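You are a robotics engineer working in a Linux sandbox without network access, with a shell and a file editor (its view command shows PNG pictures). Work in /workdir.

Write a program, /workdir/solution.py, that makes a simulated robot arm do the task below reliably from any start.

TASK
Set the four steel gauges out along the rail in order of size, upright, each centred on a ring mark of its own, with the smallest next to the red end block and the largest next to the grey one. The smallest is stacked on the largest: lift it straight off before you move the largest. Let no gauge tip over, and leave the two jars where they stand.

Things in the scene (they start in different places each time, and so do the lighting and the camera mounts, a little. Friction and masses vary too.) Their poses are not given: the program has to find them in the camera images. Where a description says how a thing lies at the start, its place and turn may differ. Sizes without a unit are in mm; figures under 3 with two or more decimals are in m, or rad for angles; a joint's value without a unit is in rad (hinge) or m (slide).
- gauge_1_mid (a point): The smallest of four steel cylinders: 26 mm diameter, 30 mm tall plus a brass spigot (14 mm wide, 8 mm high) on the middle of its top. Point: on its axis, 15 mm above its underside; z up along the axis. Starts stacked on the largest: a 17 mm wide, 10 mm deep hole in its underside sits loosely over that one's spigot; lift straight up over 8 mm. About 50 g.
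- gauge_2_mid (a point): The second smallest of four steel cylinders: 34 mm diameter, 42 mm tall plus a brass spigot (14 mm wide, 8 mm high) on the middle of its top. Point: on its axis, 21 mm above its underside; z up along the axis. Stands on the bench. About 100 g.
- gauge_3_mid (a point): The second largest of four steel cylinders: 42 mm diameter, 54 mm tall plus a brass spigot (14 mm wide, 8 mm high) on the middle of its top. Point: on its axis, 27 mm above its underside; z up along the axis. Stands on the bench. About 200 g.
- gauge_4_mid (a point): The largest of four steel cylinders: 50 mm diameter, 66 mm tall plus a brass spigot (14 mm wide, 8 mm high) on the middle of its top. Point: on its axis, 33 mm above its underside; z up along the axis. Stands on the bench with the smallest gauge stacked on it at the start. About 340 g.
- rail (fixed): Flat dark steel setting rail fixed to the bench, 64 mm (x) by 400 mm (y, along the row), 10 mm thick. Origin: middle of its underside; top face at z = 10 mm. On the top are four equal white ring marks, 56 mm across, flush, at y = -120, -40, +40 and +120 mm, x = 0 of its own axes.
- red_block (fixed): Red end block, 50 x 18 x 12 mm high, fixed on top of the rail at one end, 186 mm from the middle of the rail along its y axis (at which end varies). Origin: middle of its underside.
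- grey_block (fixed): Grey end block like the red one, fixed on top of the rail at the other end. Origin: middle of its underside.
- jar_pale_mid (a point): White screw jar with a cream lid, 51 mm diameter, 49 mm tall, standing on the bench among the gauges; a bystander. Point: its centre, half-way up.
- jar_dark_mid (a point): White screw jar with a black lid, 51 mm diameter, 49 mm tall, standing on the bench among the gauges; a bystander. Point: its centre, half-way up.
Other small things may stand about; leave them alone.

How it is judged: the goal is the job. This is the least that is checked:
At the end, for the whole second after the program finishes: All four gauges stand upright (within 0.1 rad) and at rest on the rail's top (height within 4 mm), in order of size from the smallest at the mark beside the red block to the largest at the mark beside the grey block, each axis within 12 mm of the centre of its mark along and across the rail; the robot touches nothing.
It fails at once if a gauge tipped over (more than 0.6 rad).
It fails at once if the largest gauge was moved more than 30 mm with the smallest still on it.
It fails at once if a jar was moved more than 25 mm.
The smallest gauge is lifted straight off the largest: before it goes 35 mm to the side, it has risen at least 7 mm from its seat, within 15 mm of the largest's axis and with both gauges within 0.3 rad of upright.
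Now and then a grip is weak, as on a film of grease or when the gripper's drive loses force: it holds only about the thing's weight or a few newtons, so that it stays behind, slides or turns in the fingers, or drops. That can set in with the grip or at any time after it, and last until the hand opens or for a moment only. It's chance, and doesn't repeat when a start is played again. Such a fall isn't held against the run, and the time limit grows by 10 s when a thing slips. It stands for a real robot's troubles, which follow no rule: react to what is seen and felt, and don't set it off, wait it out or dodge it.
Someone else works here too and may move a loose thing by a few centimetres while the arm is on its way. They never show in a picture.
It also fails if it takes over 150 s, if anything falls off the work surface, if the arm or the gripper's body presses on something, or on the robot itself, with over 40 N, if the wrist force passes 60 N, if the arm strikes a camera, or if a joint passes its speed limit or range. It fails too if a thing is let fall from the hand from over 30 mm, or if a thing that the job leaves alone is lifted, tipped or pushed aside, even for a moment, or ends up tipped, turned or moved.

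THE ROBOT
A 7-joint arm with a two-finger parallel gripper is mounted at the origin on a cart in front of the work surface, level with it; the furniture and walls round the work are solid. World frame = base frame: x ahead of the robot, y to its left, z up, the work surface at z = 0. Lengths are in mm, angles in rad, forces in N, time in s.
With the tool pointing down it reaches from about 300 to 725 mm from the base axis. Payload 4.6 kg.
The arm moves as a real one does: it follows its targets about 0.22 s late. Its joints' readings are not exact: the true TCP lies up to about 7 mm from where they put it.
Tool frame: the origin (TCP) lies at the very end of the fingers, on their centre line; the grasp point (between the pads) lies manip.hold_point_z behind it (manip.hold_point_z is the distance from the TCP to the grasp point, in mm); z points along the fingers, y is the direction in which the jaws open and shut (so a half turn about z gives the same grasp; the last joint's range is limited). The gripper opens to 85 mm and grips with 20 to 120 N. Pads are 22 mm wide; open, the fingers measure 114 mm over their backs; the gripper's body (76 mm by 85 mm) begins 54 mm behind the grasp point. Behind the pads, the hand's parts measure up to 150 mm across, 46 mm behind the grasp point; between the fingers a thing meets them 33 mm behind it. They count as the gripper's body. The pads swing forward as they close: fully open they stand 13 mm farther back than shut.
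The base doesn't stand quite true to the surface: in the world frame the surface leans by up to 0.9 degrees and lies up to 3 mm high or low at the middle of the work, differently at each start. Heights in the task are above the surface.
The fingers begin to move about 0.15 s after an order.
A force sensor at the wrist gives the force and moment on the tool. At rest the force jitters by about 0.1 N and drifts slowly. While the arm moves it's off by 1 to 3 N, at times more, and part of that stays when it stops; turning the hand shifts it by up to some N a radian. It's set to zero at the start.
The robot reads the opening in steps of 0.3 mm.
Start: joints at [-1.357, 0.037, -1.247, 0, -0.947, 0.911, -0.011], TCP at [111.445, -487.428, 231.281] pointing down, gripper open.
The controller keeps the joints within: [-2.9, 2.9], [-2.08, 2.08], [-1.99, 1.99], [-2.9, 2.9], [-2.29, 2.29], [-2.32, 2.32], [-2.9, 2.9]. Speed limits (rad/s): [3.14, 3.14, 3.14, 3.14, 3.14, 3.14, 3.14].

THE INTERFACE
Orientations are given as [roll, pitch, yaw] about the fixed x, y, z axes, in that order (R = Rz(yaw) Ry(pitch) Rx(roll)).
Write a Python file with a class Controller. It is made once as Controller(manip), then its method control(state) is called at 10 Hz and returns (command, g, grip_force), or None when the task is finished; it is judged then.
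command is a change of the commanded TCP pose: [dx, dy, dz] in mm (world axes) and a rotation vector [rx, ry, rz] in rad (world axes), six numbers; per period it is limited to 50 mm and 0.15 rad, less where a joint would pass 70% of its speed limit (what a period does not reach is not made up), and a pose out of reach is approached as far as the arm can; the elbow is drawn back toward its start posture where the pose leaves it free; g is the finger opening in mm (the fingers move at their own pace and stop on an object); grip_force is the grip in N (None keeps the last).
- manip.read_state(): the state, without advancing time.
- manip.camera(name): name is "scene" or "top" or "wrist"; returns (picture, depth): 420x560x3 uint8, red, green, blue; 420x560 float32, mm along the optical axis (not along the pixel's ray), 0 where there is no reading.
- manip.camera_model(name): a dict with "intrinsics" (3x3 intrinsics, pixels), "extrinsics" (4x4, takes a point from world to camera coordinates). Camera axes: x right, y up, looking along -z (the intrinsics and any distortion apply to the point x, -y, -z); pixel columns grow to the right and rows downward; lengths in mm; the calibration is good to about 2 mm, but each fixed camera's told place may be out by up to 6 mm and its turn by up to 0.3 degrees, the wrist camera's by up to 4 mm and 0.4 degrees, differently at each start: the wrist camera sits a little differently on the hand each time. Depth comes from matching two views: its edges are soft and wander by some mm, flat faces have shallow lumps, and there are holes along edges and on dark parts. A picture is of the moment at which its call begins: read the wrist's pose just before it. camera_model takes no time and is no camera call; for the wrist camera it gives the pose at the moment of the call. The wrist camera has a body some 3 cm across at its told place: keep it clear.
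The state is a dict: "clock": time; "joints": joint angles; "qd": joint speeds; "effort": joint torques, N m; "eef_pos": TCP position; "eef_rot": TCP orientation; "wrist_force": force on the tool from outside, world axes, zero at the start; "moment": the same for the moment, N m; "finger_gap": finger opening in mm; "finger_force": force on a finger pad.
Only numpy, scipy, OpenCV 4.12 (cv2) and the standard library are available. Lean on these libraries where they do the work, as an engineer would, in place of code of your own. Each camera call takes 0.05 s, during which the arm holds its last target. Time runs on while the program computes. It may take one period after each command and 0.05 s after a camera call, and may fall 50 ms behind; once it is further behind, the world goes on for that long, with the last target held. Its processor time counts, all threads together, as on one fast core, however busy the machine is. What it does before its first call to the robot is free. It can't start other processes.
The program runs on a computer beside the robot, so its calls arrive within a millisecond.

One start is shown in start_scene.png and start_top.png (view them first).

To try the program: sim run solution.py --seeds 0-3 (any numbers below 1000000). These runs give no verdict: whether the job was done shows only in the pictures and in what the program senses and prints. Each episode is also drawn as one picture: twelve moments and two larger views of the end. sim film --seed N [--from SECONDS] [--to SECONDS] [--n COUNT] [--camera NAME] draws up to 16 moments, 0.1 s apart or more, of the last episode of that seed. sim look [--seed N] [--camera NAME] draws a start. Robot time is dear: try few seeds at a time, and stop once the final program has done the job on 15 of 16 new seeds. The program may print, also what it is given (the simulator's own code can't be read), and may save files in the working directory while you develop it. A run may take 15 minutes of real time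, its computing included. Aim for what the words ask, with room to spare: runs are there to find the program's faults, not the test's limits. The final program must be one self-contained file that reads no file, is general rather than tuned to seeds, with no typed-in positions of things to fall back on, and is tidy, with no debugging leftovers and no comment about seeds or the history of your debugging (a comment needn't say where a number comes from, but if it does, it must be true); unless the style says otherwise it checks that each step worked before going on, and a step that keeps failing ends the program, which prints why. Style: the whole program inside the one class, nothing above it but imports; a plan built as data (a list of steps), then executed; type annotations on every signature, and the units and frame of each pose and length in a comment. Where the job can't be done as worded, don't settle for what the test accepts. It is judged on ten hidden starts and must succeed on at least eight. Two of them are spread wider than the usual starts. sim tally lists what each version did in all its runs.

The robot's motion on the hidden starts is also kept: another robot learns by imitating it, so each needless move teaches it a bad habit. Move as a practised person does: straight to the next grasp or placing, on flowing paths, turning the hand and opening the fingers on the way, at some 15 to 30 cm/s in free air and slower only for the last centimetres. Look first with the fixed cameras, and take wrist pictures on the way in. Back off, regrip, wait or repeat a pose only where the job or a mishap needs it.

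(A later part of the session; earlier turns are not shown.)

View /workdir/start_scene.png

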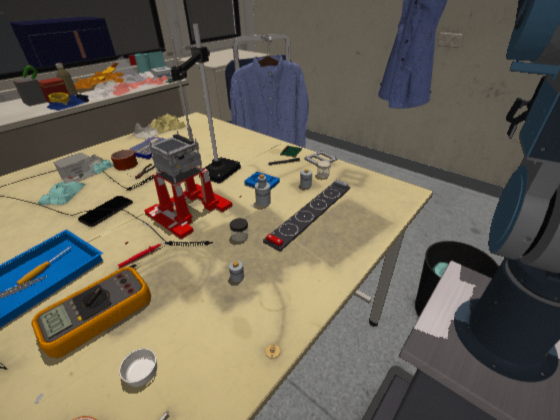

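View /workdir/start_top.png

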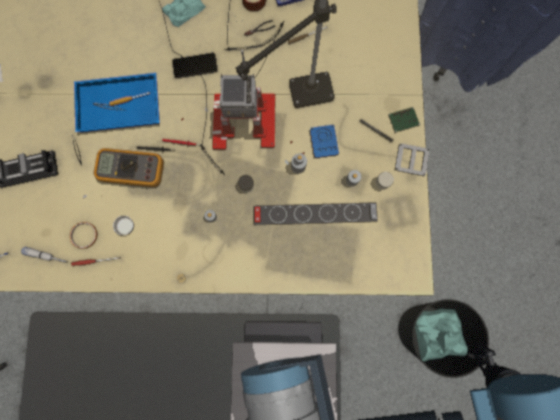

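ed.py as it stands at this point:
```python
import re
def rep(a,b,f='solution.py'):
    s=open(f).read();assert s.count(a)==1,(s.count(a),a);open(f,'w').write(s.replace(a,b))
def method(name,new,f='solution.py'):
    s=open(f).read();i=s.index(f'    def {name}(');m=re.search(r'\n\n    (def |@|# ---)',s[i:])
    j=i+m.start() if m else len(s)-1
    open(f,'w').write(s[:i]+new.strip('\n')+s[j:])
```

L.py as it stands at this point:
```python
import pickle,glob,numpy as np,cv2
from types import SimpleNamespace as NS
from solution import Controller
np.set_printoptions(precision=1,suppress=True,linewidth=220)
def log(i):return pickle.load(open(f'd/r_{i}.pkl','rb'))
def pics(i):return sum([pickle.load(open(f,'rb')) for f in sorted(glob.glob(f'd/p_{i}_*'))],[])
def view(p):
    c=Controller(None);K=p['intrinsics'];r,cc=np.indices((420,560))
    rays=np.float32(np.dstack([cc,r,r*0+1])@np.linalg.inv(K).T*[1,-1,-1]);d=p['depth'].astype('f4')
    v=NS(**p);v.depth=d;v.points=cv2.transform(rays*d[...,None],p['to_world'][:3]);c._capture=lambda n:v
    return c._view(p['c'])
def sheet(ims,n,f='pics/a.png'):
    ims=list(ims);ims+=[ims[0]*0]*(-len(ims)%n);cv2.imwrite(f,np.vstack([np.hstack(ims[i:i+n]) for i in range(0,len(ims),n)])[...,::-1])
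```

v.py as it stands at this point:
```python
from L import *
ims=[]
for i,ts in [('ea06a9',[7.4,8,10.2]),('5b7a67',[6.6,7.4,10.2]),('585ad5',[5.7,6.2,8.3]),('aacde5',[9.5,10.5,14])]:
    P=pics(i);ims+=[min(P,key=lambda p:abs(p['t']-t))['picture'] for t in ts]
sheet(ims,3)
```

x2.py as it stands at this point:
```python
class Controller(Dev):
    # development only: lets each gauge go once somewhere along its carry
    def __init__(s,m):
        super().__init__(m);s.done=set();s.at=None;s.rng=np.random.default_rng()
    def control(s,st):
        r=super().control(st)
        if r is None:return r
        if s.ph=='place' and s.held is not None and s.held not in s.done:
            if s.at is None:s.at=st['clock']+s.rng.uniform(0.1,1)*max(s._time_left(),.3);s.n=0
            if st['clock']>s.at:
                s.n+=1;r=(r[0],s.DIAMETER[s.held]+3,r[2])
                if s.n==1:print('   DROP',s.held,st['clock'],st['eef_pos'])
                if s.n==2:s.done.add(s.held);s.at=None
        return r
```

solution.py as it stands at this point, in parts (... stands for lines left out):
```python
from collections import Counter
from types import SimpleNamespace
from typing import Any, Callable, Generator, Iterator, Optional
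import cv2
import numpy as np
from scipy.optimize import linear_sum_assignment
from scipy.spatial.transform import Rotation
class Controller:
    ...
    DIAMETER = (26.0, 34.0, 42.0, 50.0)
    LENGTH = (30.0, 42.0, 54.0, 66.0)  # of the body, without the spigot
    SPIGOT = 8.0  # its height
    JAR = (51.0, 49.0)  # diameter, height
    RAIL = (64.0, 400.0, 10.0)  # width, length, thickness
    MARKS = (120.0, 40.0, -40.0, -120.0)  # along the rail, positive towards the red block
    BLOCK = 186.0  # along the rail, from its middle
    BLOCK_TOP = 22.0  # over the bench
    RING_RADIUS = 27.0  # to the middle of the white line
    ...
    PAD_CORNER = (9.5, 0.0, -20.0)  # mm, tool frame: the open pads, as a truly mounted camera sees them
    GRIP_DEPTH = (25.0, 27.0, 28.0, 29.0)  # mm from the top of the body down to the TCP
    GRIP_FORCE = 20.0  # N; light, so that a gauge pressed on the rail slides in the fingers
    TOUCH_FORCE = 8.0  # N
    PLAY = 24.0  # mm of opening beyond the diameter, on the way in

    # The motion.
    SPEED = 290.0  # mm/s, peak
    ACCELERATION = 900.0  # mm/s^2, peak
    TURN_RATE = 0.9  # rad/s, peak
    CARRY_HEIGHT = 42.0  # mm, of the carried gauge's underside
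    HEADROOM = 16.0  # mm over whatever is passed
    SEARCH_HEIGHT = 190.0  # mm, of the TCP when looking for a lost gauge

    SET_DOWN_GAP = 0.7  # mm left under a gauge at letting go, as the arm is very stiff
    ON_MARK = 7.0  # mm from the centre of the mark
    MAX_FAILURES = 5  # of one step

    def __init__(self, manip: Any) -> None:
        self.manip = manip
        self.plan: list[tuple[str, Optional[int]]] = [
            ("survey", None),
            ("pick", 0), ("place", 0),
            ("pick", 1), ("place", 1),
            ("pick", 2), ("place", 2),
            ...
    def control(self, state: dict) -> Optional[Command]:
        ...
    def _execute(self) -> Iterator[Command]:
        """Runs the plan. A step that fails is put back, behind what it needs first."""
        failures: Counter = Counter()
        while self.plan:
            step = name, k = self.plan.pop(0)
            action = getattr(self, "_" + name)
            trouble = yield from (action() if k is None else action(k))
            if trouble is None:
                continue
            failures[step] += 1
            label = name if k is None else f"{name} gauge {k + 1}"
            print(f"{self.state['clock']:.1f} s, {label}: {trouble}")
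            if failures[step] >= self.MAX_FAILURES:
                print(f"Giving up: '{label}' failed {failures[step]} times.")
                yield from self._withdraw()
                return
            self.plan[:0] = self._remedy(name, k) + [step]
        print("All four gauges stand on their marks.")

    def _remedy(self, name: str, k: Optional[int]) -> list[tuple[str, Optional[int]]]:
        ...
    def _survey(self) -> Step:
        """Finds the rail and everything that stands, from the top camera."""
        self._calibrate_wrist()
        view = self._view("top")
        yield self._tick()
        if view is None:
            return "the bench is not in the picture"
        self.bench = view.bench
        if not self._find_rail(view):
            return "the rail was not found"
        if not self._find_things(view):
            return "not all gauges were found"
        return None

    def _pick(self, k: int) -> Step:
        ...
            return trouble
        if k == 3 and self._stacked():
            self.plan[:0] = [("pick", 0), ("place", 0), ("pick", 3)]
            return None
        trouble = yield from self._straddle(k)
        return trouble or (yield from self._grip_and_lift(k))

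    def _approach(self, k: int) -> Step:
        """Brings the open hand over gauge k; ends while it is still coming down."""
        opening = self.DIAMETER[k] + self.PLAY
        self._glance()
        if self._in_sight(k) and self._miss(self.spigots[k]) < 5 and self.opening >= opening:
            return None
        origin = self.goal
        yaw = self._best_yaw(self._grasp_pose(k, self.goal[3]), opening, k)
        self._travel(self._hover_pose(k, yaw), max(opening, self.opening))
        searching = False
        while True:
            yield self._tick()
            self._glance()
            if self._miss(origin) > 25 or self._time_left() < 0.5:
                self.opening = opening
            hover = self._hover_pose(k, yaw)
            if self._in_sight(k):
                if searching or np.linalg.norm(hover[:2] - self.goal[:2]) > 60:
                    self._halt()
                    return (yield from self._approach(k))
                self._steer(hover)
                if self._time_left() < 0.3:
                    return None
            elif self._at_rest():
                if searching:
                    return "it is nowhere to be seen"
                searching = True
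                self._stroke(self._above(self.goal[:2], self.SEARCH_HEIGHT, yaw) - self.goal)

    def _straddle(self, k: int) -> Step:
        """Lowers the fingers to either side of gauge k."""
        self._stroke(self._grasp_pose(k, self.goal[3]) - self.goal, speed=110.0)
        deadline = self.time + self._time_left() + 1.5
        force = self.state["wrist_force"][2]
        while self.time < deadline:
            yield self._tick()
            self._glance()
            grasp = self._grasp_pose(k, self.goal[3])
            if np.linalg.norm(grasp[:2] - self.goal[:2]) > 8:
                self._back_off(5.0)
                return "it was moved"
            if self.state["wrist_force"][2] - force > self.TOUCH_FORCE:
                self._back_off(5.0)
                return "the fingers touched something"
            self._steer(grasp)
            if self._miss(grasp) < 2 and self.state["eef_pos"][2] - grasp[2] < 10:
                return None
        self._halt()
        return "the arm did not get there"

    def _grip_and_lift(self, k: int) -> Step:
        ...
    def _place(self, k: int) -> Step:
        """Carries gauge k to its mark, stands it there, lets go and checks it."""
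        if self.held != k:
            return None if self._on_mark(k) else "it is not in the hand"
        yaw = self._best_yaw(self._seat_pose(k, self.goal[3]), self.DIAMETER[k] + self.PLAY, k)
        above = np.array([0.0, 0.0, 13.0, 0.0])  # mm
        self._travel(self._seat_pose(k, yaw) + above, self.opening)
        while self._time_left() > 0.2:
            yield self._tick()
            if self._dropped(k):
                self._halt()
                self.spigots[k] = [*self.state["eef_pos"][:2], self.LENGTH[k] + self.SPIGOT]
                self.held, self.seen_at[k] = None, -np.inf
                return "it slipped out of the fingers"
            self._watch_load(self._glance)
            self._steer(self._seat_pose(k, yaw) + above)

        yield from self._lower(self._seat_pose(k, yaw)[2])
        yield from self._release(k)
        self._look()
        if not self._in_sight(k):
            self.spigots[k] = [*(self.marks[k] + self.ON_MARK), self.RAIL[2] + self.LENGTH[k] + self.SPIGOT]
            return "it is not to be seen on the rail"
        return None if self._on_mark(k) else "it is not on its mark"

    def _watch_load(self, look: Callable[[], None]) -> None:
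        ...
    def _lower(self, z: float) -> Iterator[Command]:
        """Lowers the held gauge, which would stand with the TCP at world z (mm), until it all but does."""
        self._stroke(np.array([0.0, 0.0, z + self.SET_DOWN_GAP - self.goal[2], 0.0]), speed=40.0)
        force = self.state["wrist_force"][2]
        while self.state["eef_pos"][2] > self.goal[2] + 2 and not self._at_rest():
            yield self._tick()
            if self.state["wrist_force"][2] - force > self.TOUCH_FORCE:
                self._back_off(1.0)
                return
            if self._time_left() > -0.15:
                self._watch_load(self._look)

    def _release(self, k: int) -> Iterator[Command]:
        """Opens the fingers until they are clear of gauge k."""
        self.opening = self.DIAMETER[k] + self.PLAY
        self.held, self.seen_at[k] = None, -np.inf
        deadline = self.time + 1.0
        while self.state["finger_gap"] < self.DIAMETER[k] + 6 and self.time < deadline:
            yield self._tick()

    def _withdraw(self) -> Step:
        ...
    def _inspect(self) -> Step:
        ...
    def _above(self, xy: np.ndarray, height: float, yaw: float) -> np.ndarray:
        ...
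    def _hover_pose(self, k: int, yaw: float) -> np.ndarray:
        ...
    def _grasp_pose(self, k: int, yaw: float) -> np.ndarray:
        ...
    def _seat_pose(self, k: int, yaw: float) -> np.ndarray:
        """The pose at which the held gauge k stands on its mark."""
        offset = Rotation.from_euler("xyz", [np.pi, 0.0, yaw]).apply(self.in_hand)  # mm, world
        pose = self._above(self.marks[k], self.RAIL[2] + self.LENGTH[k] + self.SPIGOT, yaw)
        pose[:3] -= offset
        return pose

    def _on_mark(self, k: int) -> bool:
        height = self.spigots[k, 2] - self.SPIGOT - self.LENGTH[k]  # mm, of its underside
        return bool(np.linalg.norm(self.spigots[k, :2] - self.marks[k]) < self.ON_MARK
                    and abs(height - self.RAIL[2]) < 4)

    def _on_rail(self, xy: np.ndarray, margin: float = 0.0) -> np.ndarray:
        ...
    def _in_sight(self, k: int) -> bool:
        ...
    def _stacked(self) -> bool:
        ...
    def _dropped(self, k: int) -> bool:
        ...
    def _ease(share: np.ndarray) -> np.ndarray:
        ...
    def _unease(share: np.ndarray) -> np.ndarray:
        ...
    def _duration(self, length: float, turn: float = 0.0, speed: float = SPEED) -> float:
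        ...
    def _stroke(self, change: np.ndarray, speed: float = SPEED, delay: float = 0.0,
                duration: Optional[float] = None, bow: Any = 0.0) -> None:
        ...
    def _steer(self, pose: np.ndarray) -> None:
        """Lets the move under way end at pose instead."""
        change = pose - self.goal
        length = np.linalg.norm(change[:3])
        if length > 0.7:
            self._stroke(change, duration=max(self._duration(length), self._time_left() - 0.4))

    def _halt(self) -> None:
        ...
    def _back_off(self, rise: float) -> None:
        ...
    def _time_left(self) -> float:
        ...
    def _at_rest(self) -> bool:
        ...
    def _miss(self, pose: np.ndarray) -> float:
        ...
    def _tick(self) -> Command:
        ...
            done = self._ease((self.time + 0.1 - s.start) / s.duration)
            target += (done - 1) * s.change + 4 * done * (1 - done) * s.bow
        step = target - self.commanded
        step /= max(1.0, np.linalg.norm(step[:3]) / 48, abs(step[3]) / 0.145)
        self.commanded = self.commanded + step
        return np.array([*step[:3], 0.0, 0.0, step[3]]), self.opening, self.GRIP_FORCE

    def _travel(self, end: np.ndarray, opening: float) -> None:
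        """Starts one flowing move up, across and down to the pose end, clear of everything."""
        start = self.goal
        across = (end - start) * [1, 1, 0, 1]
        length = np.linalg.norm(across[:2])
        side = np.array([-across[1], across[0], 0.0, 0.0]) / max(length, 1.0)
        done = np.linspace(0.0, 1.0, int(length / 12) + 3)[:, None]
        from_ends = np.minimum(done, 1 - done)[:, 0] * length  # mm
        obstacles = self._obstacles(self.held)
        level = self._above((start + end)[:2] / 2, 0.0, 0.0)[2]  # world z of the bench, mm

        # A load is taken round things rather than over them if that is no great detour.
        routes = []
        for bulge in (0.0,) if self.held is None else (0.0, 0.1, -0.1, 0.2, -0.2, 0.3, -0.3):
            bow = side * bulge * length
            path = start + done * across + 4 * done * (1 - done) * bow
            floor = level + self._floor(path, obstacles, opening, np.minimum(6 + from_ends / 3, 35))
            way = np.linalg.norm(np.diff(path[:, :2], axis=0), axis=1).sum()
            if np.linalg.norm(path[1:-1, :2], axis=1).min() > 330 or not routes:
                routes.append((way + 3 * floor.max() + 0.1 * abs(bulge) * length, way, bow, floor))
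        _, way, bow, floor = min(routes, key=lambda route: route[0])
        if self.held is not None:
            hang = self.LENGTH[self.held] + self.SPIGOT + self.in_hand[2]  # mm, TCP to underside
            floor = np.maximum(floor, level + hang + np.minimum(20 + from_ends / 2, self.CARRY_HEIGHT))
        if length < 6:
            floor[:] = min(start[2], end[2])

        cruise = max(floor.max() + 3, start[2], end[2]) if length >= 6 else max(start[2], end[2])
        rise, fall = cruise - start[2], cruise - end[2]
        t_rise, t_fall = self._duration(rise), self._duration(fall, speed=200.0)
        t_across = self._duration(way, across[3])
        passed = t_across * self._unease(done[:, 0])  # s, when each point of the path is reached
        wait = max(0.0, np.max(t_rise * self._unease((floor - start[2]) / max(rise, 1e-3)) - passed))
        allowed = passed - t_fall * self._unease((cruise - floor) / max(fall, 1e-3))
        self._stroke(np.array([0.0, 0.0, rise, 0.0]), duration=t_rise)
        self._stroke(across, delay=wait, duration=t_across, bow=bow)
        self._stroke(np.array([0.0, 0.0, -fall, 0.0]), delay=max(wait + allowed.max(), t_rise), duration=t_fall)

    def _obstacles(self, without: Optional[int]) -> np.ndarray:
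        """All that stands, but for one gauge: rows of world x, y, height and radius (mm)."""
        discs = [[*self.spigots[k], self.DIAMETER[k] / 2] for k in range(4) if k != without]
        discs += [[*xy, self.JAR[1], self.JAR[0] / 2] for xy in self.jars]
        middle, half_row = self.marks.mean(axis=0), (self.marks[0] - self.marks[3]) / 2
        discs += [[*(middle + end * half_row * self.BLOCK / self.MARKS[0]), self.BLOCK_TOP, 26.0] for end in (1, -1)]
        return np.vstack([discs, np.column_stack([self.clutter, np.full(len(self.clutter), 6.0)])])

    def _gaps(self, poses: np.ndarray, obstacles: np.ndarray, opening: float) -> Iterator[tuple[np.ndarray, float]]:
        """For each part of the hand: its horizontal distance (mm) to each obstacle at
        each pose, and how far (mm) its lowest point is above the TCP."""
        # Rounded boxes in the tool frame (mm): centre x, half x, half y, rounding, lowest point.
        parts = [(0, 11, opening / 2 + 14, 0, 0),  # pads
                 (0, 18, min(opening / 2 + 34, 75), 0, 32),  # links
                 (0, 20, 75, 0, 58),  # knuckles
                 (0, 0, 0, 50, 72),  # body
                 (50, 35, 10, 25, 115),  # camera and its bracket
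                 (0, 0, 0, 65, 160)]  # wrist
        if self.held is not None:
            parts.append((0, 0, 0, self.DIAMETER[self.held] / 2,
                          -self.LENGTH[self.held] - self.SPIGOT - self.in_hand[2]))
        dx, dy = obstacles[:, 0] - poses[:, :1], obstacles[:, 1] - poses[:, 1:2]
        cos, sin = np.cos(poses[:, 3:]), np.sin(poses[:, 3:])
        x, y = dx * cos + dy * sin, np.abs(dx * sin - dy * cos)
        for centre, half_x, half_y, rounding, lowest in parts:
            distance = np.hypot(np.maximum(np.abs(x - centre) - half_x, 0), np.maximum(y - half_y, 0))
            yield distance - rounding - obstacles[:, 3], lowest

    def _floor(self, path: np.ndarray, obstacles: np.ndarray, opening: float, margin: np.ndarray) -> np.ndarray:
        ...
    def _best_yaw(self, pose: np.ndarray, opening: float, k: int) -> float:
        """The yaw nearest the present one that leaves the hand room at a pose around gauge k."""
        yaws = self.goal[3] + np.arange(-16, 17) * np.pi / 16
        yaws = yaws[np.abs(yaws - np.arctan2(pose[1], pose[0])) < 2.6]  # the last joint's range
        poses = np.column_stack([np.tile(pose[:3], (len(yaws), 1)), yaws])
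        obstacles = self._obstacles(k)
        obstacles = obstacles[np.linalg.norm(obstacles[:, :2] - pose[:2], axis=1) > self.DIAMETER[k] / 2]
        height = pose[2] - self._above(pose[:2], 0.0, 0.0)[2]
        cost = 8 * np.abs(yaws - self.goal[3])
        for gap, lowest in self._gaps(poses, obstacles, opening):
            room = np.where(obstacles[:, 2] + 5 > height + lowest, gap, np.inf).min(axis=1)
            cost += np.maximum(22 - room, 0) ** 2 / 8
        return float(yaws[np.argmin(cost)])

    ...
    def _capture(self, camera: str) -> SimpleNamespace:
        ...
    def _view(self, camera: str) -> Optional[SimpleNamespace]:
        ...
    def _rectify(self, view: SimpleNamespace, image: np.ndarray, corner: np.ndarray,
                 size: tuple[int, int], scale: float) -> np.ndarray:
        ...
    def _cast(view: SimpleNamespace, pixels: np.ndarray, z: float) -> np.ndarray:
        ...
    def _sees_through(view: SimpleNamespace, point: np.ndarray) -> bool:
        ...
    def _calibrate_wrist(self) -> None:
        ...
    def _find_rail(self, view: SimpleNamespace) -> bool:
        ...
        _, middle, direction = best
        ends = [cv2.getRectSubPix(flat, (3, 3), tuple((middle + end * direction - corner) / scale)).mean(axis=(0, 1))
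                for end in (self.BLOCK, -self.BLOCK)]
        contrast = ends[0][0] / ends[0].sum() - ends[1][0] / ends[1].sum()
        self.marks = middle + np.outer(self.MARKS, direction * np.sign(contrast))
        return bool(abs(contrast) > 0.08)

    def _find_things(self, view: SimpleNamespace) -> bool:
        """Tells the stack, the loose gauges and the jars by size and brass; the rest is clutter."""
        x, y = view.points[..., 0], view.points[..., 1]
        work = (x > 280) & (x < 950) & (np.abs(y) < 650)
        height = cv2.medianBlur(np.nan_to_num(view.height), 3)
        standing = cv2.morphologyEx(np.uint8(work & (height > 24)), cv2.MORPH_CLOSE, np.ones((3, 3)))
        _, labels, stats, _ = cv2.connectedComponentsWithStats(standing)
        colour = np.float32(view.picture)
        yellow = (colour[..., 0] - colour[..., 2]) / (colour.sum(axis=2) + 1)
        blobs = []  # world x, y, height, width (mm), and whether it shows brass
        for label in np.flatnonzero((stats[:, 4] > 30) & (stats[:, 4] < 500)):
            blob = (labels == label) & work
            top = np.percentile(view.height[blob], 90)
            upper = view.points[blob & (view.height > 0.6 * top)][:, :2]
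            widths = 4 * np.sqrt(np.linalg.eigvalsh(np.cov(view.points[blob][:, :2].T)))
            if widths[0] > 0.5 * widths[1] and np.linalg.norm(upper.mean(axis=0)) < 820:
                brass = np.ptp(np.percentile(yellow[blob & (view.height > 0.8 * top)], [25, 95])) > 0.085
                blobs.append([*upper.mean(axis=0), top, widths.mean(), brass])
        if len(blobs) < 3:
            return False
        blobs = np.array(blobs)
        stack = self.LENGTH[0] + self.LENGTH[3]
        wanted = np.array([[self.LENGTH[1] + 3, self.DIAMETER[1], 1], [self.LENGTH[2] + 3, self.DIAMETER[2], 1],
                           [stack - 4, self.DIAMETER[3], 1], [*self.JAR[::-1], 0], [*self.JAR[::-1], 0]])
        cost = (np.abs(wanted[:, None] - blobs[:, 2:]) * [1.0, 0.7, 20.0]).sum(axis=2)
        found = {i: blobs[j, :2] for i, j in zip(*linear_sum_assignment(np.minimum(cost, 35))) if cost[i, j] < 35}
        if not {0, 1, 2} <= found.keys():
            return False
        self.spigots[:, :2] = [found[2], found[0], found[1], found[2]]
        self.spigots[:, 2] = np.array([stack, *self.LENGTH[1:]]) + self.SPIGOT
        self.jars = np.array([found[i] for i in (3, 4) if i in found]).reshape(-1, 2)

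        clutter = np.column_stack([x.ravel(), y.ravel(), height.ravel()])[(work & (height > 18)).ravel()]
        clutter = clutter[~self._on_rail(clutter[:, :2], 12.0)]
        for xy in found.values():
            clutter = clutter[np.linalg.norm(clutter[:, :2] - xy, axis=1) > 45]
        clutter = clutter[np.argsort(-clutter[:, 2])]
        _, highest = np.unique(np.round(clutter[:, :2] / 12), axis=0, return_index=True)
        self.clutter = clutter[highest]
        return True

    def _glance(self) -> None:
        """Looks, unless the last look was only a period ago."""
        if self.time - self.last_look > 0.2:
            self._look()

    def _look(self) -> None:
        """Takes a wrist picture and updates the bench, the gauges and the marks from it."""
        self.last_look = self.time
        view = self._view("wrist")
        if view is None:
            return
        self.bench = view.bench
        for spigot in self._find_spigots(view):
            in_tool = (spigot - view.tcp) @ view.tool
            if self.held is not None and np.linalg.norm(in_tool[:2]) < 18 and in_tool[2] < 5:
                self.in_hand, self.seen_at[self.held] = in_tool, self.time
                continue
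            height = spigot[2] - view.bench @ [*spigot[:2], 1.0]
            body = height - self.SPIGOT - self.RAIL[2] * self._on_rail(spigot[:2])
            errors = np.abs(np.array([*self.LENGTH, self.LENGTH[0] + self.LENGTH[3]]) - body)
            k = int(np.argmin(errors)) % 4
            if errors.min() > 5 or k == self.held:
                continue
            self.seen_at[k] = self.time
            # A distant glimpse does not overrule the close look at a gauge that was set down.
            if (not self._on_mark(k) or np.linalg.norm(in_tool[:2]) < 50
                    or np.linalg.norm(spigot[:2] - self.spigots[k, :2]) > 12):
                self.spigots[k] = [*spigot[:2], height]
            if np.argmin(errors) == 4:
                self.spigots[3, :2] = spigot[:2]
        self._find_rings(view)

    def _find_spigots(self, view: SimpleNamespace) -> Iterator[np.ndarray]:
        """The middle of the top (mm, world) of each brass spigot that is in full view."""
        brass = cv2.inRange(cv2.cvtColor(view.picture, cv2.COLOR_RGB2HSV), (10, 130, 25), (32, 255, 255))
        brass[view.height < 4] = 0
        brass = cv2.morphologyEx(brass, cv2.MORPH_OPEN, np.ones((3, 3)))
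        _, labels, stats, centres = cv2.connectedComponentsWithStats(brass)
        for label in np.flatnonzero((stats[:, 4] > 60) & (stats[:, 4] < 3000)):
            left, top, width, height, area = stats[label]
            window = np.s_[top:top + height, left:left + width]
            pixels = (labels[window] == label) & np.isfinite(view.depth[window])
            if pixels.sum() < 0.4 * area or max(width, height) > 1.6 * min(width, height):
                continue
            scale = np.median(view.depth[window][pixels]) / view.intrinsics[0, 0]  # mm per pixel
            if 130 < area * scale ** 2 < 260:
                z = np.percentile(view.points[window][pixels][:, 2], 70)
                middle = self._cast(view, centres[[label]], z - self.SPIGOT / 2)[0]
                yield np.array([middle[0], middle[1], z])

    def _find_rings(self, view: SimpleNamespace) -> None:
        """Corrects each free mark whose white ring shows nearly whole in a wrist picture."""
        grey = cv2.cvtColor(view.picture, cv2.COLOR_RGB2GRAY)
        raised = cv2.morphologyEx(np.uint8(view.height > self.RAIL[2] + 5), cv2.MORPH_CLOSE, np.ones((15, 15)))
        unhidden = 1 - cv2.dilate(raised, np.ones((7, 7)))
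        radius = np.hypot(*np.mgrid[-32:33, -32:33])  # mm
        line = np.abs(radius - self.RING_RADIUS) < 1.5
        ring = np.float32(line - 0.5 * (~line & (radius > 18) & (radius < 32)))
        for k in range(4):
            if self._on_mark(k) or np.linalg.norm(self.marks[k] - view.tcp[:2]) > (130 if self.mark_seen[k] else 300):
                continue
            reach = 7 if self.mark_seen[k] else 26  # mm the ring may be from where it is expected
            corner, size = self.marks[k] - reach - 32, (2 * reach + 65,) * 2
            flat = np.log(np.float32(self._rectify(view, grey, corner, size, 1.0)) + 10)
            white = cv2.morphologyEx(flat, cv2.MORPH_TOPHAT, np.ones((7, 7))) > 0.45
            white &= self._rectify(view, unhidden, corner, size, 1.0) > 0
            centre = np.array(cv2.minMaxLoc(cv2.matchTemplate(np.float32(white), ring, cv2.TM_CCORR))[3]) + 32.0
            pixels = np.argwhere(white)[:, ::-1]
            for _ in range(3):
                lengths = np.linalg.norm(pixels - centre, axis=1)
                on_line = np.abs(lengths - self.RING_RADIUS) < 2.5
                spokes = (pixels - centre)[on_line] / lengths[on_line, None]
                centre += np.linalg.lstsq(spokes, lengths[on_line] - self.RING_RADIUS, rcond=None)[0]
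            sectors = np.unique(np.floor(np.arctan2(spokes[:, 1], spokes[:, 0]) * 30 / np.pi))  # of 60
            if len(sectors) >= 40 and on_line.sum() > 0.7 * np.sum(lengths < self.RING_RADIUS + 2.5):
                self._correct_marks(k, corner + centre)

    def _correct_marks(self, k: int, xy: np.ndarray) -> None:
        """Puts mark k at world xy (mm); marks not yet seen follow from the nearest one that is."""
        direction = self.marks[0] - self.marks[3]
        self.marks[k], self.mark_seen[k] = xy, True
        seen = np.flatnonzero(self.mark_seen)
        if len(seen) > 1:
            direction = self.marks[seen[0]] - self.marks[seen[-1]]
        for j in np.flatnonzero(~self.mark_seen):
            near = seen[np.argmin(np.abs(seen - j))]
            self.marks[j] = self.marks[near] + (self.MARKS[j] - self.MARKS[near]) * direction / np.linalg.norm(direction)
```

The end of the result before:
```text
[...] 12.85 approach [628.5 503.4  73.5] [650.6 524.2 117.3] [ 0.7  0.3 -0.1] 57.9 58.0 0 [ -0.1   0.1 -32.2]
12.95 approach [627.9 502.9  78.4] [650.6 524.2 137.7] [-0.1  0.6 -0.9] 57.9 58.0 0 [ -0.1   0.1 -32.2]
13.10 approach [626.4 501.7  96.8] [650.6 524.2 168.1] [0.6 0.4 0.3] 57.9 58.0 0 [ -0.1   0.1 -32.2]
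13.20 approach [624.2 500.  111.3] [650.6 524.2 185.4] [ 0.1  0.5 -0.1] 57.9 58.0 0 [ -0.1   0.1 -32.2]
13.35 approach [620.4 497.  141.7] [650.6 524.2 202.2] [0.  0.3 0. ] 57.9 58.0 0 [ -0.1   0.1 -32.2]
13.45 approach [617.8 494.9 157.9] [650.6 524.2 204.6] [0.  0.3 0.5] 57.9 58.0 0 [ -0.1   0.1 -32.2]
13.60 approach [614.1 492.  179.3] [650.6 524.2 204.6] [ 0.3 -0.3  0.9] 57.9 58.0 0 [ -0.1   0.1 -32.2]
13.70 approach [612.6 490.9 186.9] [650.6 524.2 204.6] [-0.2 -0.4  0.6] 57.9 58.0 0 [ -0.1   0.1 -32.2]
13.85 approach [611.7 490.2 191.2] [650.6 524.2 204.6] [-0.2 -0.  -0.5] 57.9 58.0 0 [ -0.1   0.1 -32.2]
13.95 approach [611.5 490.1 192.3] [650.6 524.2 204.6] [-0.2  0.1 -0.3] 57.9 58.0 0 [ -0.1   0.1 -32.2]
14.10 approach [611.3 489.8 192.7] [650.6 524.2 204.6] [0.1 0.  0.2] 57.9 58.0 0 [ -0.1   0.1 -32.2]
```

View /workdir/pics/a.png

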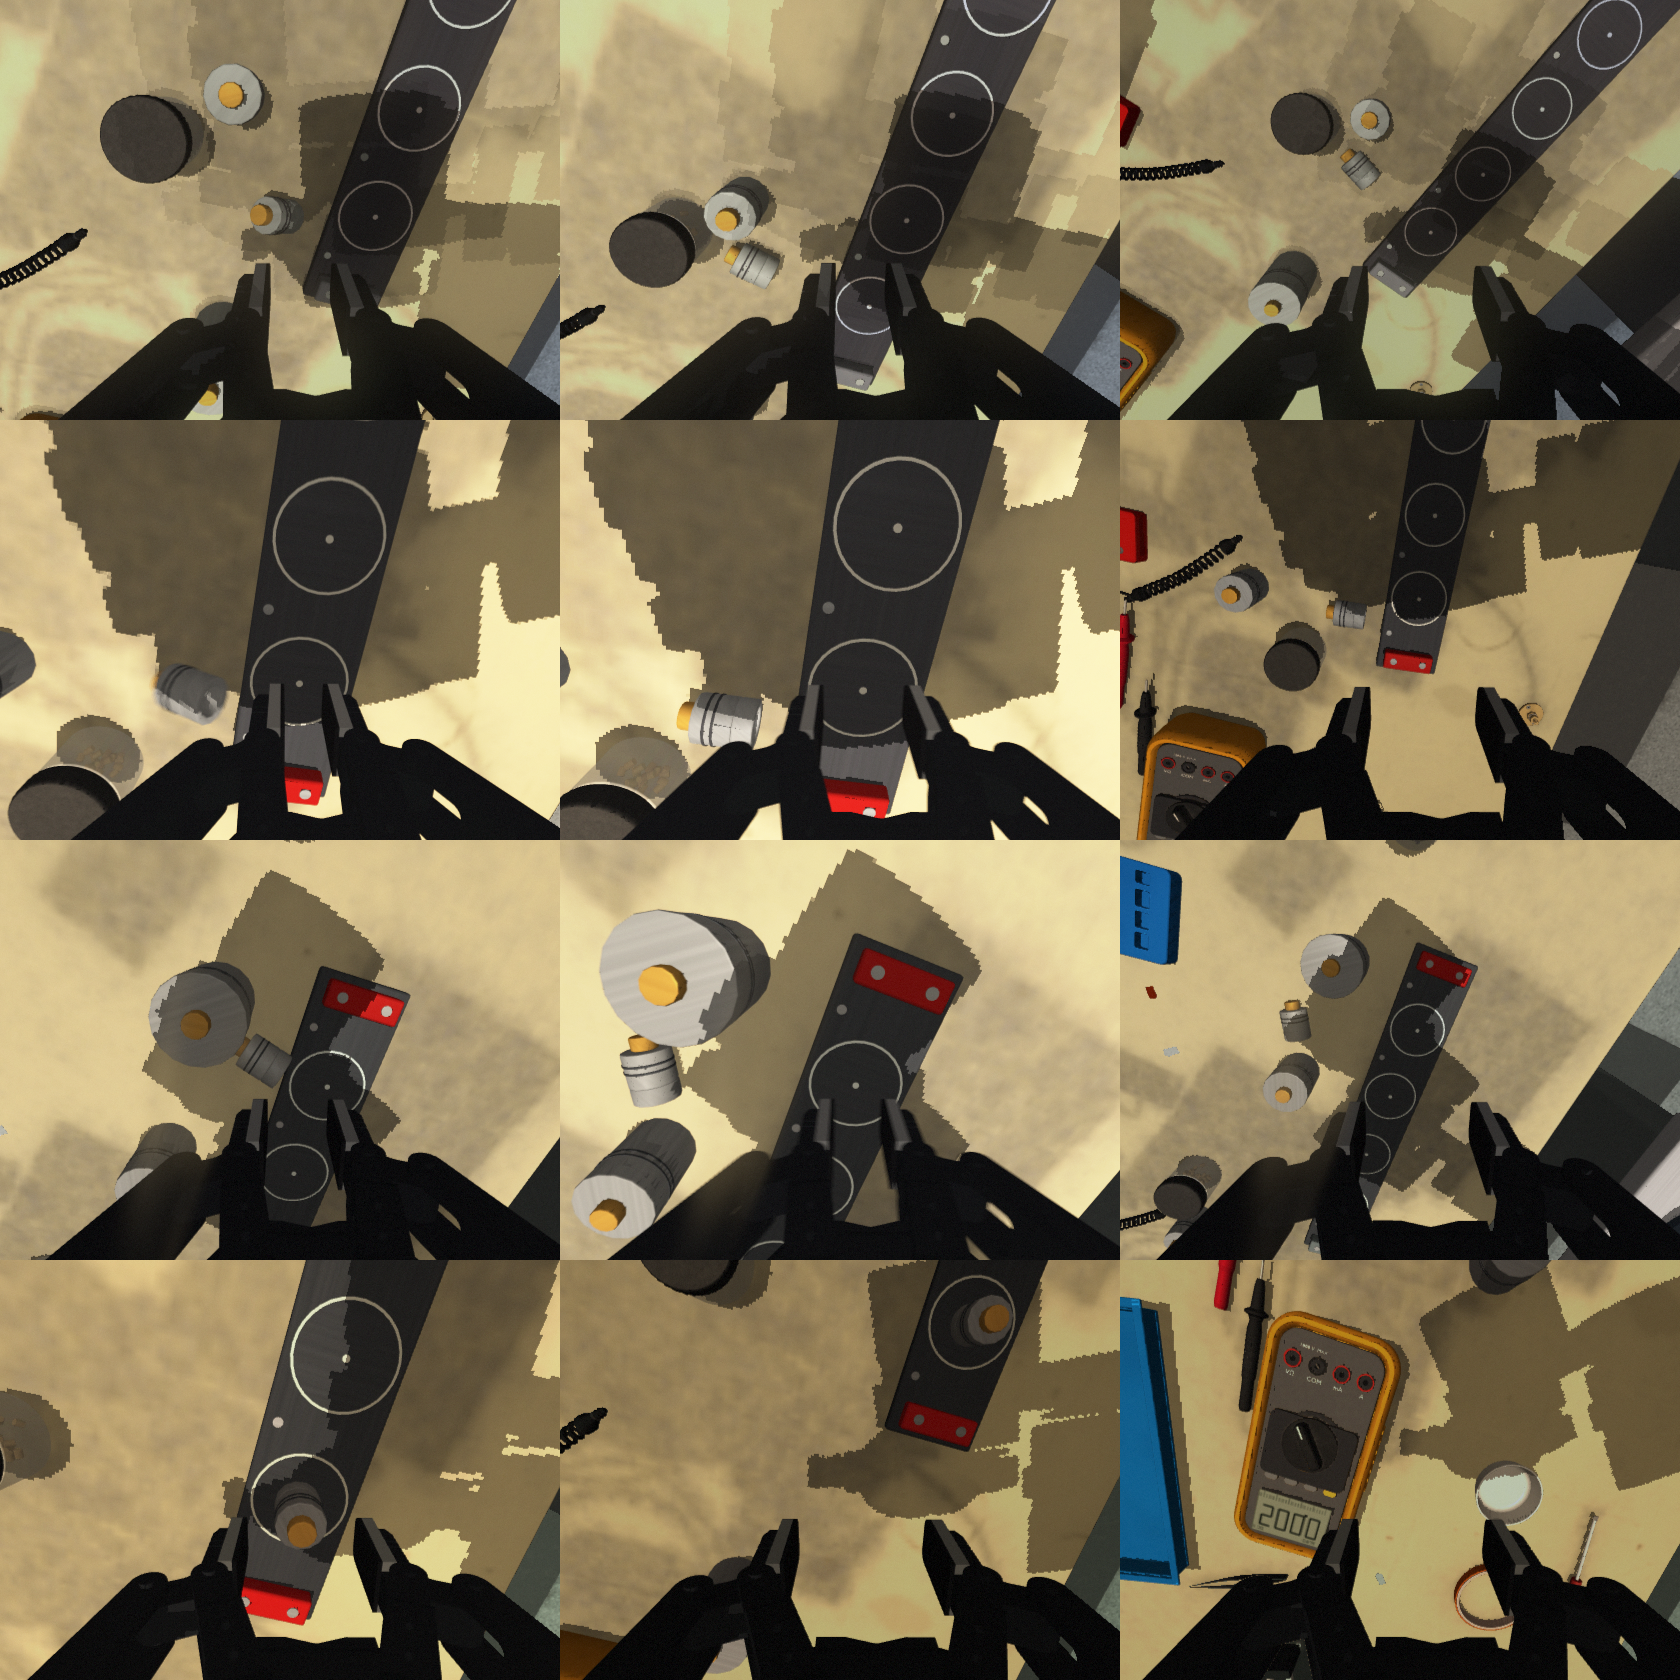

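```bash
cd /workdir; cat > e4.py <<'E'
from ed import *
method('_look','''
    def _look(self) -> None:
        """Takes a wrist picture and updates the bench, the gauges and the marks from it."""
        self.last_look = self.time
        view = self._view("wrist")
        if view is None:
            return
        self.bench = view.bench
        self._find_rings(view)
        for top in self._find_spigots(view):
            in_tool = (top - view.tcp) @ view.tool  # mm, tool frame
            if self.held is not None and np.linalg.norm(in_tool[:2]) < 18 and in_tool[2] < 5:
                self.in_hand, self.seen_at[self.held] = in_tool, self.time
                continue
            spigot = top - [0.0, 0.0, view.bench @ [*top[:2], 1.0]]  # mm: world x, y and height
            k = self._identify(spigot)
            if k is None:
                continue
            self.seen_at[k] = self.time
            # A distant glimpse does not overrule the close look at a gauge that was set down.
            if (not self._on_mark(k) or np.linalg.norm(in_tool[:2]) < 50
                    or np.linalg.norm(spigot[:2] - self.spigots[k, :2]) > 12):
                self.spigots[k] = spigot
            if k == 0 and self._stacked():
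                self.spigots[3, :2] = spigot[:2]

    def _identify(self, spigot: np.ndarray) -> Optional[int]:
        """The gauge that a spigot (world x, y and height, mm) belongs to, by its height and place."""
        matches = []
        for k in range(4):
            base = spigot[2] - self.SPIGOT - self.LENGTH[k]  # mm, height of its underside
            # It stands on the bench, on the rail, or leans on the rail's edge.
            lowest = self.RAIL[2] * self._on_rail(spigot[:2], -6.0)
            highest = self.RAIL[2] * self._on_rail(spigot[:2], self.DIAMETER[k])
            error = max(lowest - base, base - highest, 0.0)
            if k == 0:
                error = min(error, max(abs(base - self.LENGTH[3] - self.SPIGOT / 2) - self.SPIGOT / 2, 0.0))
            distance = np.linalg.norm(spigot[:2] - self.spigots[k, :2])
            if k != self.held and error < 4 and distance < 150:
                matches.append((error + distance / 25, k))
        return min(matches)[1] if matches else None
''')
method('_find_spigots','''
    def _find_spigots(self, view: SimpleNamespace) -> Iterator[np.ndarray]:
        """The middle of the top (mm, world) of each brass spigot in full view on a steel face."""
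        hsv = cv2.cvtColor(view.picture, cv2.COLOR_RGB2HSV)
        brass = cv2.inRange(hsv, (10, 130, 25), (32, 255, 255))
        brass[view.height < 4] = 0
        brass = cv2.morphologyEx(brass, cv2.MORPH_OPEN, np.ones((3, 3)))
        _, labels, stats, centres = cv2.connectedComponentsWithStats(brass)
        for label in np.flatnonzero((stats[:, 4] > 60) & (stats[:, 4] < 3000)):
            left, top, width, height, area = stats[label]
            window = np.s_[max(top - height, 0):top + 2 * height, max(left - width, 0):left + 2 * width]
            points = view.points[window]
            pixels = (labels[window] == label) & np.isfinite(view.depth[window])
            if pixels.sum() < 0.4 * area or max(width, height) > 1.6 * min(width, height):
                continue
            scale = np.median(view.depth[window][pixels]) / view.intrinsics[0, 0]  # mm per pixel
            z = np.percentile(points[pixels][:, 2], 70)
            middle = self._cast(view, centres[[label]], z - self.SPIGOT / 2)[0]
            around = (np.abs(np.linalg.norm(points[..., :2] - middle[:2], axis=2) - 10) < 2) & (points[..., 2] > z - 20)
            face = around & (np.abs(points[..., 2] - z + self.SPIGOT) < 4.5) & (hsv[window][..., 1] < 100)
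            if 130 < area * scale ** 2 < 260 and face.sum() > max(0.6 * around.sum(), 0.25 * area):
                yield np.array([middle[0], middle[1], z])
''')
method('_correct_marks','''
    def _correct_marks(self, k: int, xy: np.ndarray) -> None:
        """Puts mark k at world xy (mm). What only the top camera has seen moves along with the rail."""
        middle, direction = self.marks.mean(axis=0), self.marks[0] - self.marks[3]
        self.marks[k], self.mark_seen[k] = xy, True
        seen = np.flatnonzero(self.mark_seen)
        if len(seen) > 1:
            direction = self.marks[seen[0]] - self.marks[seen[-1]]
        direction /= np.linalg.norm(direction)
        for j in np.flatnonzero(~self.mark_seen):
            near = seen[np.argmin(np.abs(seen - j))]
            self.marks[j] = self.marks[near] + (self.MARKS[j] - self.MARKS[near]) * direction
        shift = self.marks.mean(axis=0) - middle
        self.jars += shift
        self.clutter[:, :2] += shift
        self.spigots[np.isinf(self.seen_at), :2] += shift
''')
rep("self.held, self.seen_at[k] = None, -np.inf\n        deadline","self.held, self.seen_at[k] = None, 0.0\n        deadline")
rep("self.held, self.seen_at[k] = None, -np.inf","self.held, self.seen_at[k] = None, 0.0")
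method('_travel','''
    def _travel(self, end: np.ndarray, opening: float) -> None:
        """Starts one flowing move up, across and down to the pose end, with the fingers at opening (mm)."""
        start = self.goal
        across = (end - start) * [1, 1, 0, 1]
        done = np.linspace(0.0, 1.0, int(np.linalg.norm(across[:2]) / 12) + 3)  # shares of the way
        way, bow, floor, low = self._route(start, across, done, opening)

        cruise = max(floor.max(), start[2], end[2])  # mm, world z
        rise = cruise - start[2]
        t_rise, t_across = self._duration(rise), self._duration(way, across[3])
        passed = t_across * self._unease(done)  # s, when each point of the way is reached
        wait = max(0.0, np.max(t_rise * self._unease((floor - start[2]) / max(rise, 1e-3)) - passed))
        passed += wait
        self._stroke(np.array([0.0, 0.0, rise, 0.0]), duration=t_rise)
        self._stroke(across, delay=wait, duration=t_across, bow=bow)

        # A load comes down to carrying height as soon as it may; the last descent ends with the move.
        room = cruise - floor  # mm
        for level in (low, end[2]) if end[2] < low < cruise - 10 else (end[2],):
            fall = max(self.goal[2] - level, 1e-3)
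            t_fall = self._duration(fall, speed=200.0)
            binding = (room < fall - 1e-3) | (level == end[2])
            delay = np.max((passed - t_fall * self._unease(room / fall))[binding], initial=t_rise)
            self._stroke(np.array([0.0, 0.0, -fall, 0.0]), delay=delay, duration=t_fall)
            room = room - fall * self._ease((passed - delay) / t_fall)

    def _route(self, start: np.ndarray, across: np.ndarray, done: np.ndarray,
               opening: float) -> tuple[float, np.ndarray, np.ndarray, float]:
        """Chooses the way for a level move from the pose start. Returns its length, its bow,
        the least safe world z of the TCP at each share done, and the z for carrying (all mm)."""
        length = np.linalg.norm(across[:2])
        from_ends = np.minimum(done, 1 - done) * length  # mm
        obstacles = self._obstacles(self.held, self.NUDGE)
        bench = self._above(start[:2] + across[:2] / 2, 0.0, 0.0)[2]  # mm, world z
        routes = []
        # A load is taken round things rather than over them if that is no great detour.
        for bulge in (0.0,) if self.held is None else (0.0, 0.1, -0.1, 0.2, -0.2):
            bow = bulge * np.array([-across[1], across[0], 0.0, 0.0])
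            path = start + np.outer(done, across) + np.outer(4 * done * (1 - done), bow)
            floor = bench + self._floor(path, obstacles, opening, np.minimum(6 + from_ends / 3, 22))
            way = np.linalg.norm(np.diff(path[:, :2], axis=0), axis=1).sum()
            if not routes or np.linalg.norm(path[:, :2], axis=1).min() > 330:
                routes.append((way + 2 * floor.max() + floor.mean() + 0.1 * np.linalg.norm(bow), way, bow, floor))
        _, way, bow, floor = min(routes, key=lambda route: route[0])
        if self.held is None:
            return way, bow, floor, -np.inf
        standing = bench + self._hang()  # mm, world z with the load on the bench
        floor = np.maximum(floor, standing + np.minimum(20 + from_ends / 2, self.CARRY_HEIGHT))
        return way, bow, floor, standing + self.CARRY_HEIGHT
''')
method('_obstacles','''
    def _obstacles(self, without: Optional[int], nudge: float = 0.0) -> np.ndarray:
        """All that stands, but for one gauge: rows of world x, y, height and radius (mm).
        Gauges that are still to be set out count as wider by nudge (mm)."""
        discs = [[*self.spigots[k], self.DIAMETER[k] / 2 + (0.0 if self._on_mark(k) else nudge)]
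                 for k in range(4) if k != without]
        discs += [[*xy, self.JAR[1], self.JAR[0] / 2] for xy in self.jars]
        to_block = (self.marks[0] - self.marks[3]) / 2 * self.BLOCK / self.MARKS[0]
        discs += [[*(self.marks.mean(axis=0) + end * to_block), self.BLOCK_TOP, 26.0] for end in (1, -1)]
        return np.vstack([discs, np.column_stack([self.clutter, np.full(len(self.clutter), 6.0)])])
''')
rep('''            parts.append((0, 0, 0, self.DIAMETER[self.held] / 2,
                          -self.LENGTH[self.held] - self.SPIGOT - self.in_hand[2]))''','''            parts.append((0, 0, 0, self.DIAMETER[self.held] / 2, -self._hang()))''')
rep('''    def _on_mark(''','''    def _hang(self) -> float:
        """How far (mm) the held gauge's underside is below the TCP."""
        return self.LENGTH[self.held] + self.SPIGOT + self.in_hand[2]

    def _on_mark(''')
rep("CARRY_HEIGHT = 42.0","CARRY_HEIGHT = 40.0")
rep("    SEARCH_HEIGHT =","    NUDGE = 25.0  # mm of extra berth for a gauge that someone may move\n    SEARCH_HEIGHT =")
rep("HEADROOM = 16.0","HEADROOM = 17.0")
method('_approach','''
    def _approach(self, k: int) -> Step:
        """Brings the open hand over gauge k; ends while it is still coming down."""
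        opening = self.DIAMETER[k] + self.PLAY
        self._glance()
        if self._in_sight(k) and self._miss(self.spigots[k]) < 5 and self.opening >= opening:
            return None
        origin = self.goal
        self._travel(self._hover_pose(k), max(opening, self.opening))
        searching = False
        while True:
            yield self._tick()
            self._glance()
            if self._miss(origin) > 25 or self._time_left() < 0.6:
                self.opening = opening
            if self._in_sight(k):
                hover = self._hover_pose(k)
                if searching or np.linalg.norm(hover[:2] - self.goal[:2]) > 60:
                    self._halt()
                    return (yield from self._approach(k))
                self._steer(hover)
                if self._time_left() < 0.3:
                    return None
            elif self._time_left() < -0.3:
                if searching:
                    return self.LOST
                searching = True
                self._stroke(self._above(self.goal[:2], self.SEARCH_HEIGHT, self.goal[3]) - self.goal)
''')
method('_hover_pose','''
    def _hover_pose(self, k: int) -> np.ndarray:
        """The pose just over gauge k and its neighbours, turned so that the hand fits around it."""
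        opening = self.DIAMETER[k] + self.PLAY
        pose = self._grasp_pose(k, self.goal[3])
        pose[3] = self._best_yaw(pose, opening, k)
        height = self._floor(pose[None], self._obstacles(None), opening, np.array([6.0]))[0]
        return self._above(pose[:2], height, pose[3])
''')
rep('''        if length > 0.7:
            self._stroke(change, duration=max(self._duration(length), self._time_left() - 0.4))''','''        if length > 0.7 or abs(change[3]) > 0.01:
            self._stroke(change, duration=max(self._duration(length, change[3]), self._time_left() - 0.4))''')
rep('''    MAX_FAILURES = 5  # of one step
''','''    MAX_FAILURES = 5  # of one step
    LOST = "it is not standing anywhere near; it may have fallen over"
''')
rep('''            if failures[step] >= self.MAX_FAILURES:
                print(f"Giving up: '{label}' failed {failures[step]} times.")''','''            if failures[step] >= self.MAX_FAILURES or trouble == self.LOST:
                print(f"Giving up at '{label}' after {failures[step]} failure(s): {trouble}.")''')
rep('''            if self.state["wrist_force"][2] - force > self.TOUCH_FORCE:
                self._back_off(1.0)''','''            if self.state["wrist_force"][2] - force > self.TOUCH_FORCE or self._dropped(self.held):
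                self._back_off(1.0)''')
rep('''        if not self._find_things(view):''','''        if not any(self._find_things(view, level) for level in (24.0, 32.0)):''')
rep('''    def _find_things(self, view: SimpleNamespace) -> bool:
        """Tells the stack, the loose gauges and the jars by size and brass; the rest is clutter."""''','''    def _find_things(self, view: SimpleNamespace, level: float) -> bool:
        """Among what is higher than level (mm), tells the stack, the loose gauges and the jars
        by size and brass; the rest is clutter."""''')
rep("work & (height > 24)","work & (height > level)")
rep('''        obstacles = obstacles[np.linalg.norm(obstacles[:, :2] - pose[:2], axis=1) > self.DIAMETER[k] / 2]
''','''        distances = np.linalg.norm(obstacles[:, :2] - pose[:2], axis=1)
        obstacles = obstacles[(distances > self.DIAMETER[k] / 2) & (distances < 170)]
''')
rep("gap, np.inf).min(axis=1)","gap, np.inf).min(axis=1, initial=np.inf)")
E
python3 e4.py; cat > v.py <<'E'
from L import *
for i in ['ea06a9','5b7a67','585ad5','aacde5']:
    c=Controller(None);out=[]
    for p in pics(i)[2:]:
        v=view(p)
        if v is None:continue
        out+=[(round(s[0],-1),round(s[1],-1),round(s[2]-v.bench@[*s[:2],1])) for s in c._find_spigots(v) if p['held'] is None or np.linalg.norm(s[:2]-p['tcp'][:2])>10]
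        if p['held'] is not None: out.append(('held',any(np.linalg.norm(s[:2]-p['tcp'][:2])<10 for s in c._find_spigots(v))))
    from collections import Counter
    print(i,[(tuple(map(str,k)),n) for k,n in Counter(out).most_common()])
E
python3 v.py; sed -i 's/s.done=set()/s.done={j for j in range(4) if np.random.default_rng().random()<.4}/' x2.py;  rm -f d/p_*; python3 mk.py x2.py; sim run dev.py --seeds 16-19 | grep -v "drawn\|printed"
```

```text
ea06a9 [(('590.0', '80.0', '50'), 68), (('570.0', '270.0', '74'), 21), (('570.0', '270.0', '104'), 7), (('held', 'True'), 6), (('570.0', '80.0', '49'), 2), (('570.0', '80.0', '50'), 2), (('held', 'False'), 1), (('570.0', '270.0', '73'), 1)]
5b7a67 [(('680.0', '250.0', '50'), 40), (('held', 'True'), 10), (('570.0', '-160.0', '104'), 6), (('680.0', '-20.0', '62'), 5), (('held', 'False'), 4), (('680.0', '-20.0', '61'), 3), (('570.0', '-160.0', '74'), 2), (('680.0', '-10.0', '62'), 2), (('680.0', '250.0', '49'), 2), (('570.0', '-160.0', '103'), 1)]
585ad5 [(('600.0', '-40.0', '62'), 65), (('600.0', '-170.0', '74'), 65), (('600.0', '-170.0', '104'), 6), (('held', 'True'), 5), (('600.0', '-40.0', '61'), 1), (('610.0', '-40.0', '61'), 1), (('held', 'False'), 1)]
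aacde5 [(('held', 'True'), 12), (('580.0', '330.0', '104'), 7), (('460.0', '90.0', '48'), 7), (('550.0', '-50.0', '50'), 4), (('580.0', '330.0', '74'), 3), (('550.0', '-60.0', '49'), 1)]
seed 16: ran (12.25 s)
  peaks (forces smoothed over 0.04 s; joint_speed as a share of its limit): {'wrist_N': 12.28, 'joint_speed': 0.3}; upsets: ['gauge_2 was moved 20 mm at 3.4 s']
    0c17ab mount [-1.4 -0.7 -1. ] marks [ 451.6 -103.7  457.2  -23.9  462.8   55.9  468.4  135.7] sp [ 564.1   77.1  520.  -394.6  562.9  258.4] 417 2
     grip (0,) 5.5 [569.8 270.5 103.9] yaw -1.35 hand [  0.    0.2 -32.2] gap 24.0 None
       DROP 0 7.8 [504.5  41.6  66.3]
     place (0,) 8.3 err [ 10.8  31.8 -10. ] yaw -1.35 hand [ -0.1   0.2 -32.2] [1 1 1 1] it slipped out of the fingers
    8.3 s, place gauge 1: it slipped out of the fingers
    10.9 s, pick gauge 1: it is not standing anywhere near; it may have fallen over
    Giving up at 'pick gauge 1' after 1 failure(s): it is not standing anywhere near; it may have fallen over.
    cpu [12.7 14.2 27.9 81.9] 2.815217499999995
seed 17: ran (35.75 s)
  peaks (forces smoothed over 0.04 s; joint_speed as a share of its limit): {'wrist_N': 16.77, 'joint_speed': 0.35}
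    b9c37f mount [ 3.2 -0.6 -1.7] marks [ 448.4   91.7  442.8   11.9  437.2  -67.9  431.6 -147.7] sp [ 538.9  -50.8  674.7 -145.3  565.3  322.5] 457 2
     grip (0,) 5.7 [580.2 325.9 103.8] yaw -1.35 hand [ -0.    0.1 -32.2] gap 24.3 None
     place (0,) 8.9 err [7. 7. 0.] yaw -1.35 hand [ -0.1   0.1 -32.2] [1 1 1 1] it is not to be seen on the rail
    8.9 s, place gauge 1: it is not to be seen on the rail
     place (0,) 9.6 err [ 0.4  0.8 -0.2] yaw -1.35 hand [ -0.1   0.1 -32.2] [1 1 1 1] None
     grip (1,) 11.4 [549.3 -52.4  49.8] yaw -1.35 hand [ -0.4   0.2 -34.1] gap 32.0 None
     place (1,) 14.0 err [ 0.3 -0.5 -0.1] yaw -1.35 hand [ -0.4   0.2 -34.1] [1 1 1 1] None
     grip (2,) 16.6 [ 688.7 -150.7   61.8] yaw -1.35 hand [ -0.1   0.1 -30.8] gap 60.6 it stayed behind
    17.8 s, pick gauge 3: it stayed behind
     grip (2,) 18.4 [ 688.8 -150.6   61.8] yaw -1.35 hand [ -0.5   0.2 -35.2] gap 40.0 None
     place (2,) 21.4 err [7. 7. 0.] yaw -1.35 hand [ -0.4   0.2 -35.3] [1 1 1 1] it is not to be seen on the rail
    21.4 s, place gauge 3: it is not to be seen on the rail
     place (2,) 22.1 err [-0.1 -0.5 -0.3] yaw -1.35 hand [ -0.4   0.2 -35.3] [1 1 1 1] None
     grip (3,) 25.1 [580.4 326.4  73.7] yaw -1.35 hand [ -0.3   0.2 -35.9] gap 48.1 None
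       DROP 3 26.7 [558.7 246.2 132.7]
     place (3,) 27.2 err [ 78.5 271.  -10. ] yaw -1.35 hand [ -0.3   0.2 -35.9] [1 1 1 1] it slipped out of the fingers
    27.2 s, place gauge 4: it slipped out of the fingers
     grip (3,) 29.2 [543.9 180.9  73.8] yaw -1.74 hand [ -0.6   0.2 -35.8] gap 48.1 None
     place (3,) 33.0 err [7. 7. 0.] yaw -1.74 hand [ -0.6   0.2 -35.9] [1 1 1 1] it is not to be seen on the rail
    33.0 s, place gauge 4: it is not to be seen on the rail
     place (3,) 33.6 err [ 0.1  0.3 -0.3] yaw -1.74 hand [ -0.6   0.2 -35.9] [1 1 1 1] None
    All four gauges stand on their marks.
    cpu [14.5 17.8 25.2 82.4] 0.0
seed 18: ran (9.85 s)
  peaks (forces smoothed over 0.04 s; joint_speed as a share of its limit): {'wrist_N': 5.09, 'joint_speed': 0.28}
    0f29a3 mount [-1.6  0.5 -1.6] marks [503.6 227.7 509.2 147.9 514.8  68.1 520.4 -11.7] sp [ 641.1  235.4  679.6  -10.7  559.  -151. ] 403 2
     grip (0,) 3.7 [ 565.2 -159.9  103.9] yaw -1.35 hand [ -0.6   0.4 -32.7] gap 24.0 None
       DROP 0 5.05 [ 563.8 -149.9  104.7]
     place (0,) 5.5 err [  44.5 -280.7  -10. ] yaw -1.35 hand [ -0.7   0.4 -32.7] [0 0 0 1] it slipped out of the fingers
    5.5 s, place gauge 1: it slipped out of the fingers
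    8.6 s, pick gauge 1: it is not standing anywhere near; it may have fallen over
    Giving up at 'pick gauge 1' after 1 failure(s): it is not standing anywhere near; it may have fallen over.
    cpu [14.6 15.6 25.6 83.1] 0.8020109999999914
seed 19: stopped at 22.17 s: the force at the wrist passed 60 N (22.17 s)
  peaks (forces smoothed over 0.04 s; joint_speed as a share of its limit): {'wrist_N': 60.93, 'joint_speed': 0.28}
    e3e212 mount [-0.5 -2.   0.6] marks [ 504.4 -123.7  498.8  -43.9  493.2   35.9  487.6  115.7] sp [ 654.3  211.   599.7  -27.3  593.  -155. ] 440 2
     grip (0,) 4.1 [ 599.1 -167.9  103.9] yaw -1.15 hand [ -1.2   0.2 -32.3] gap 24.3 None
     place (0,) 7.0 err [ 1.2 -0.8 -0.1] yaw -1.15 hand [ -1.2   0.2 -32.3] [1 1 1 0] None
     grip (1,) 10.2 [658.1 204.1  49.9] yaw -1.15 hand [ -1.    0.1 -29.8] gap 53.1 it stayed behind
    11.2 s, pick gauge 2: it stayed behind
     grip (1,) 11.9 [658.5 204.4  49.9] yaw -1.15 hand [ -0.4   0.3 -34.2] gap 32.0 None
       DROP 1 13.05 [646.  200.5  58.5]
     place (1,) 13.6 err [ 59.  196.1 -10. ] yaw -0.95 hand [ -0.4   0.3 -34.3] [1 1 1 1] it slipped out of the fingers
    13.6 s, place gauge 2: it slipped out of the fingers
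     grip (1,) 15.2 [607.9 180.4  49.9] yaw -0.95 hand [ -0.7   0.3 -34.2] gap 32.0 None
     place (1,) 18.2 err [7. 7. 0.] yaw -0.76 hand [ -0.6   0.3 -34.3] [1 1 1 1] it is not to be seen on the rail
    18.2 s, place gauge 2: it is not to be seen on the rail
     place (1,) 18.9 err [ 0.2 -1.4 -0.2] yaw -0.76 hand [ -0.6   0.3 -34.3] [1 1 1 1] None
     grip (2,) 20.4 [602.  -39.9  61.9] yaw -0.76 hand [ -1.1   0.3 -35.1] gap 40.0 None
       DROP 2 21.8 [564.2  -2.8  71.3]
4 run
```

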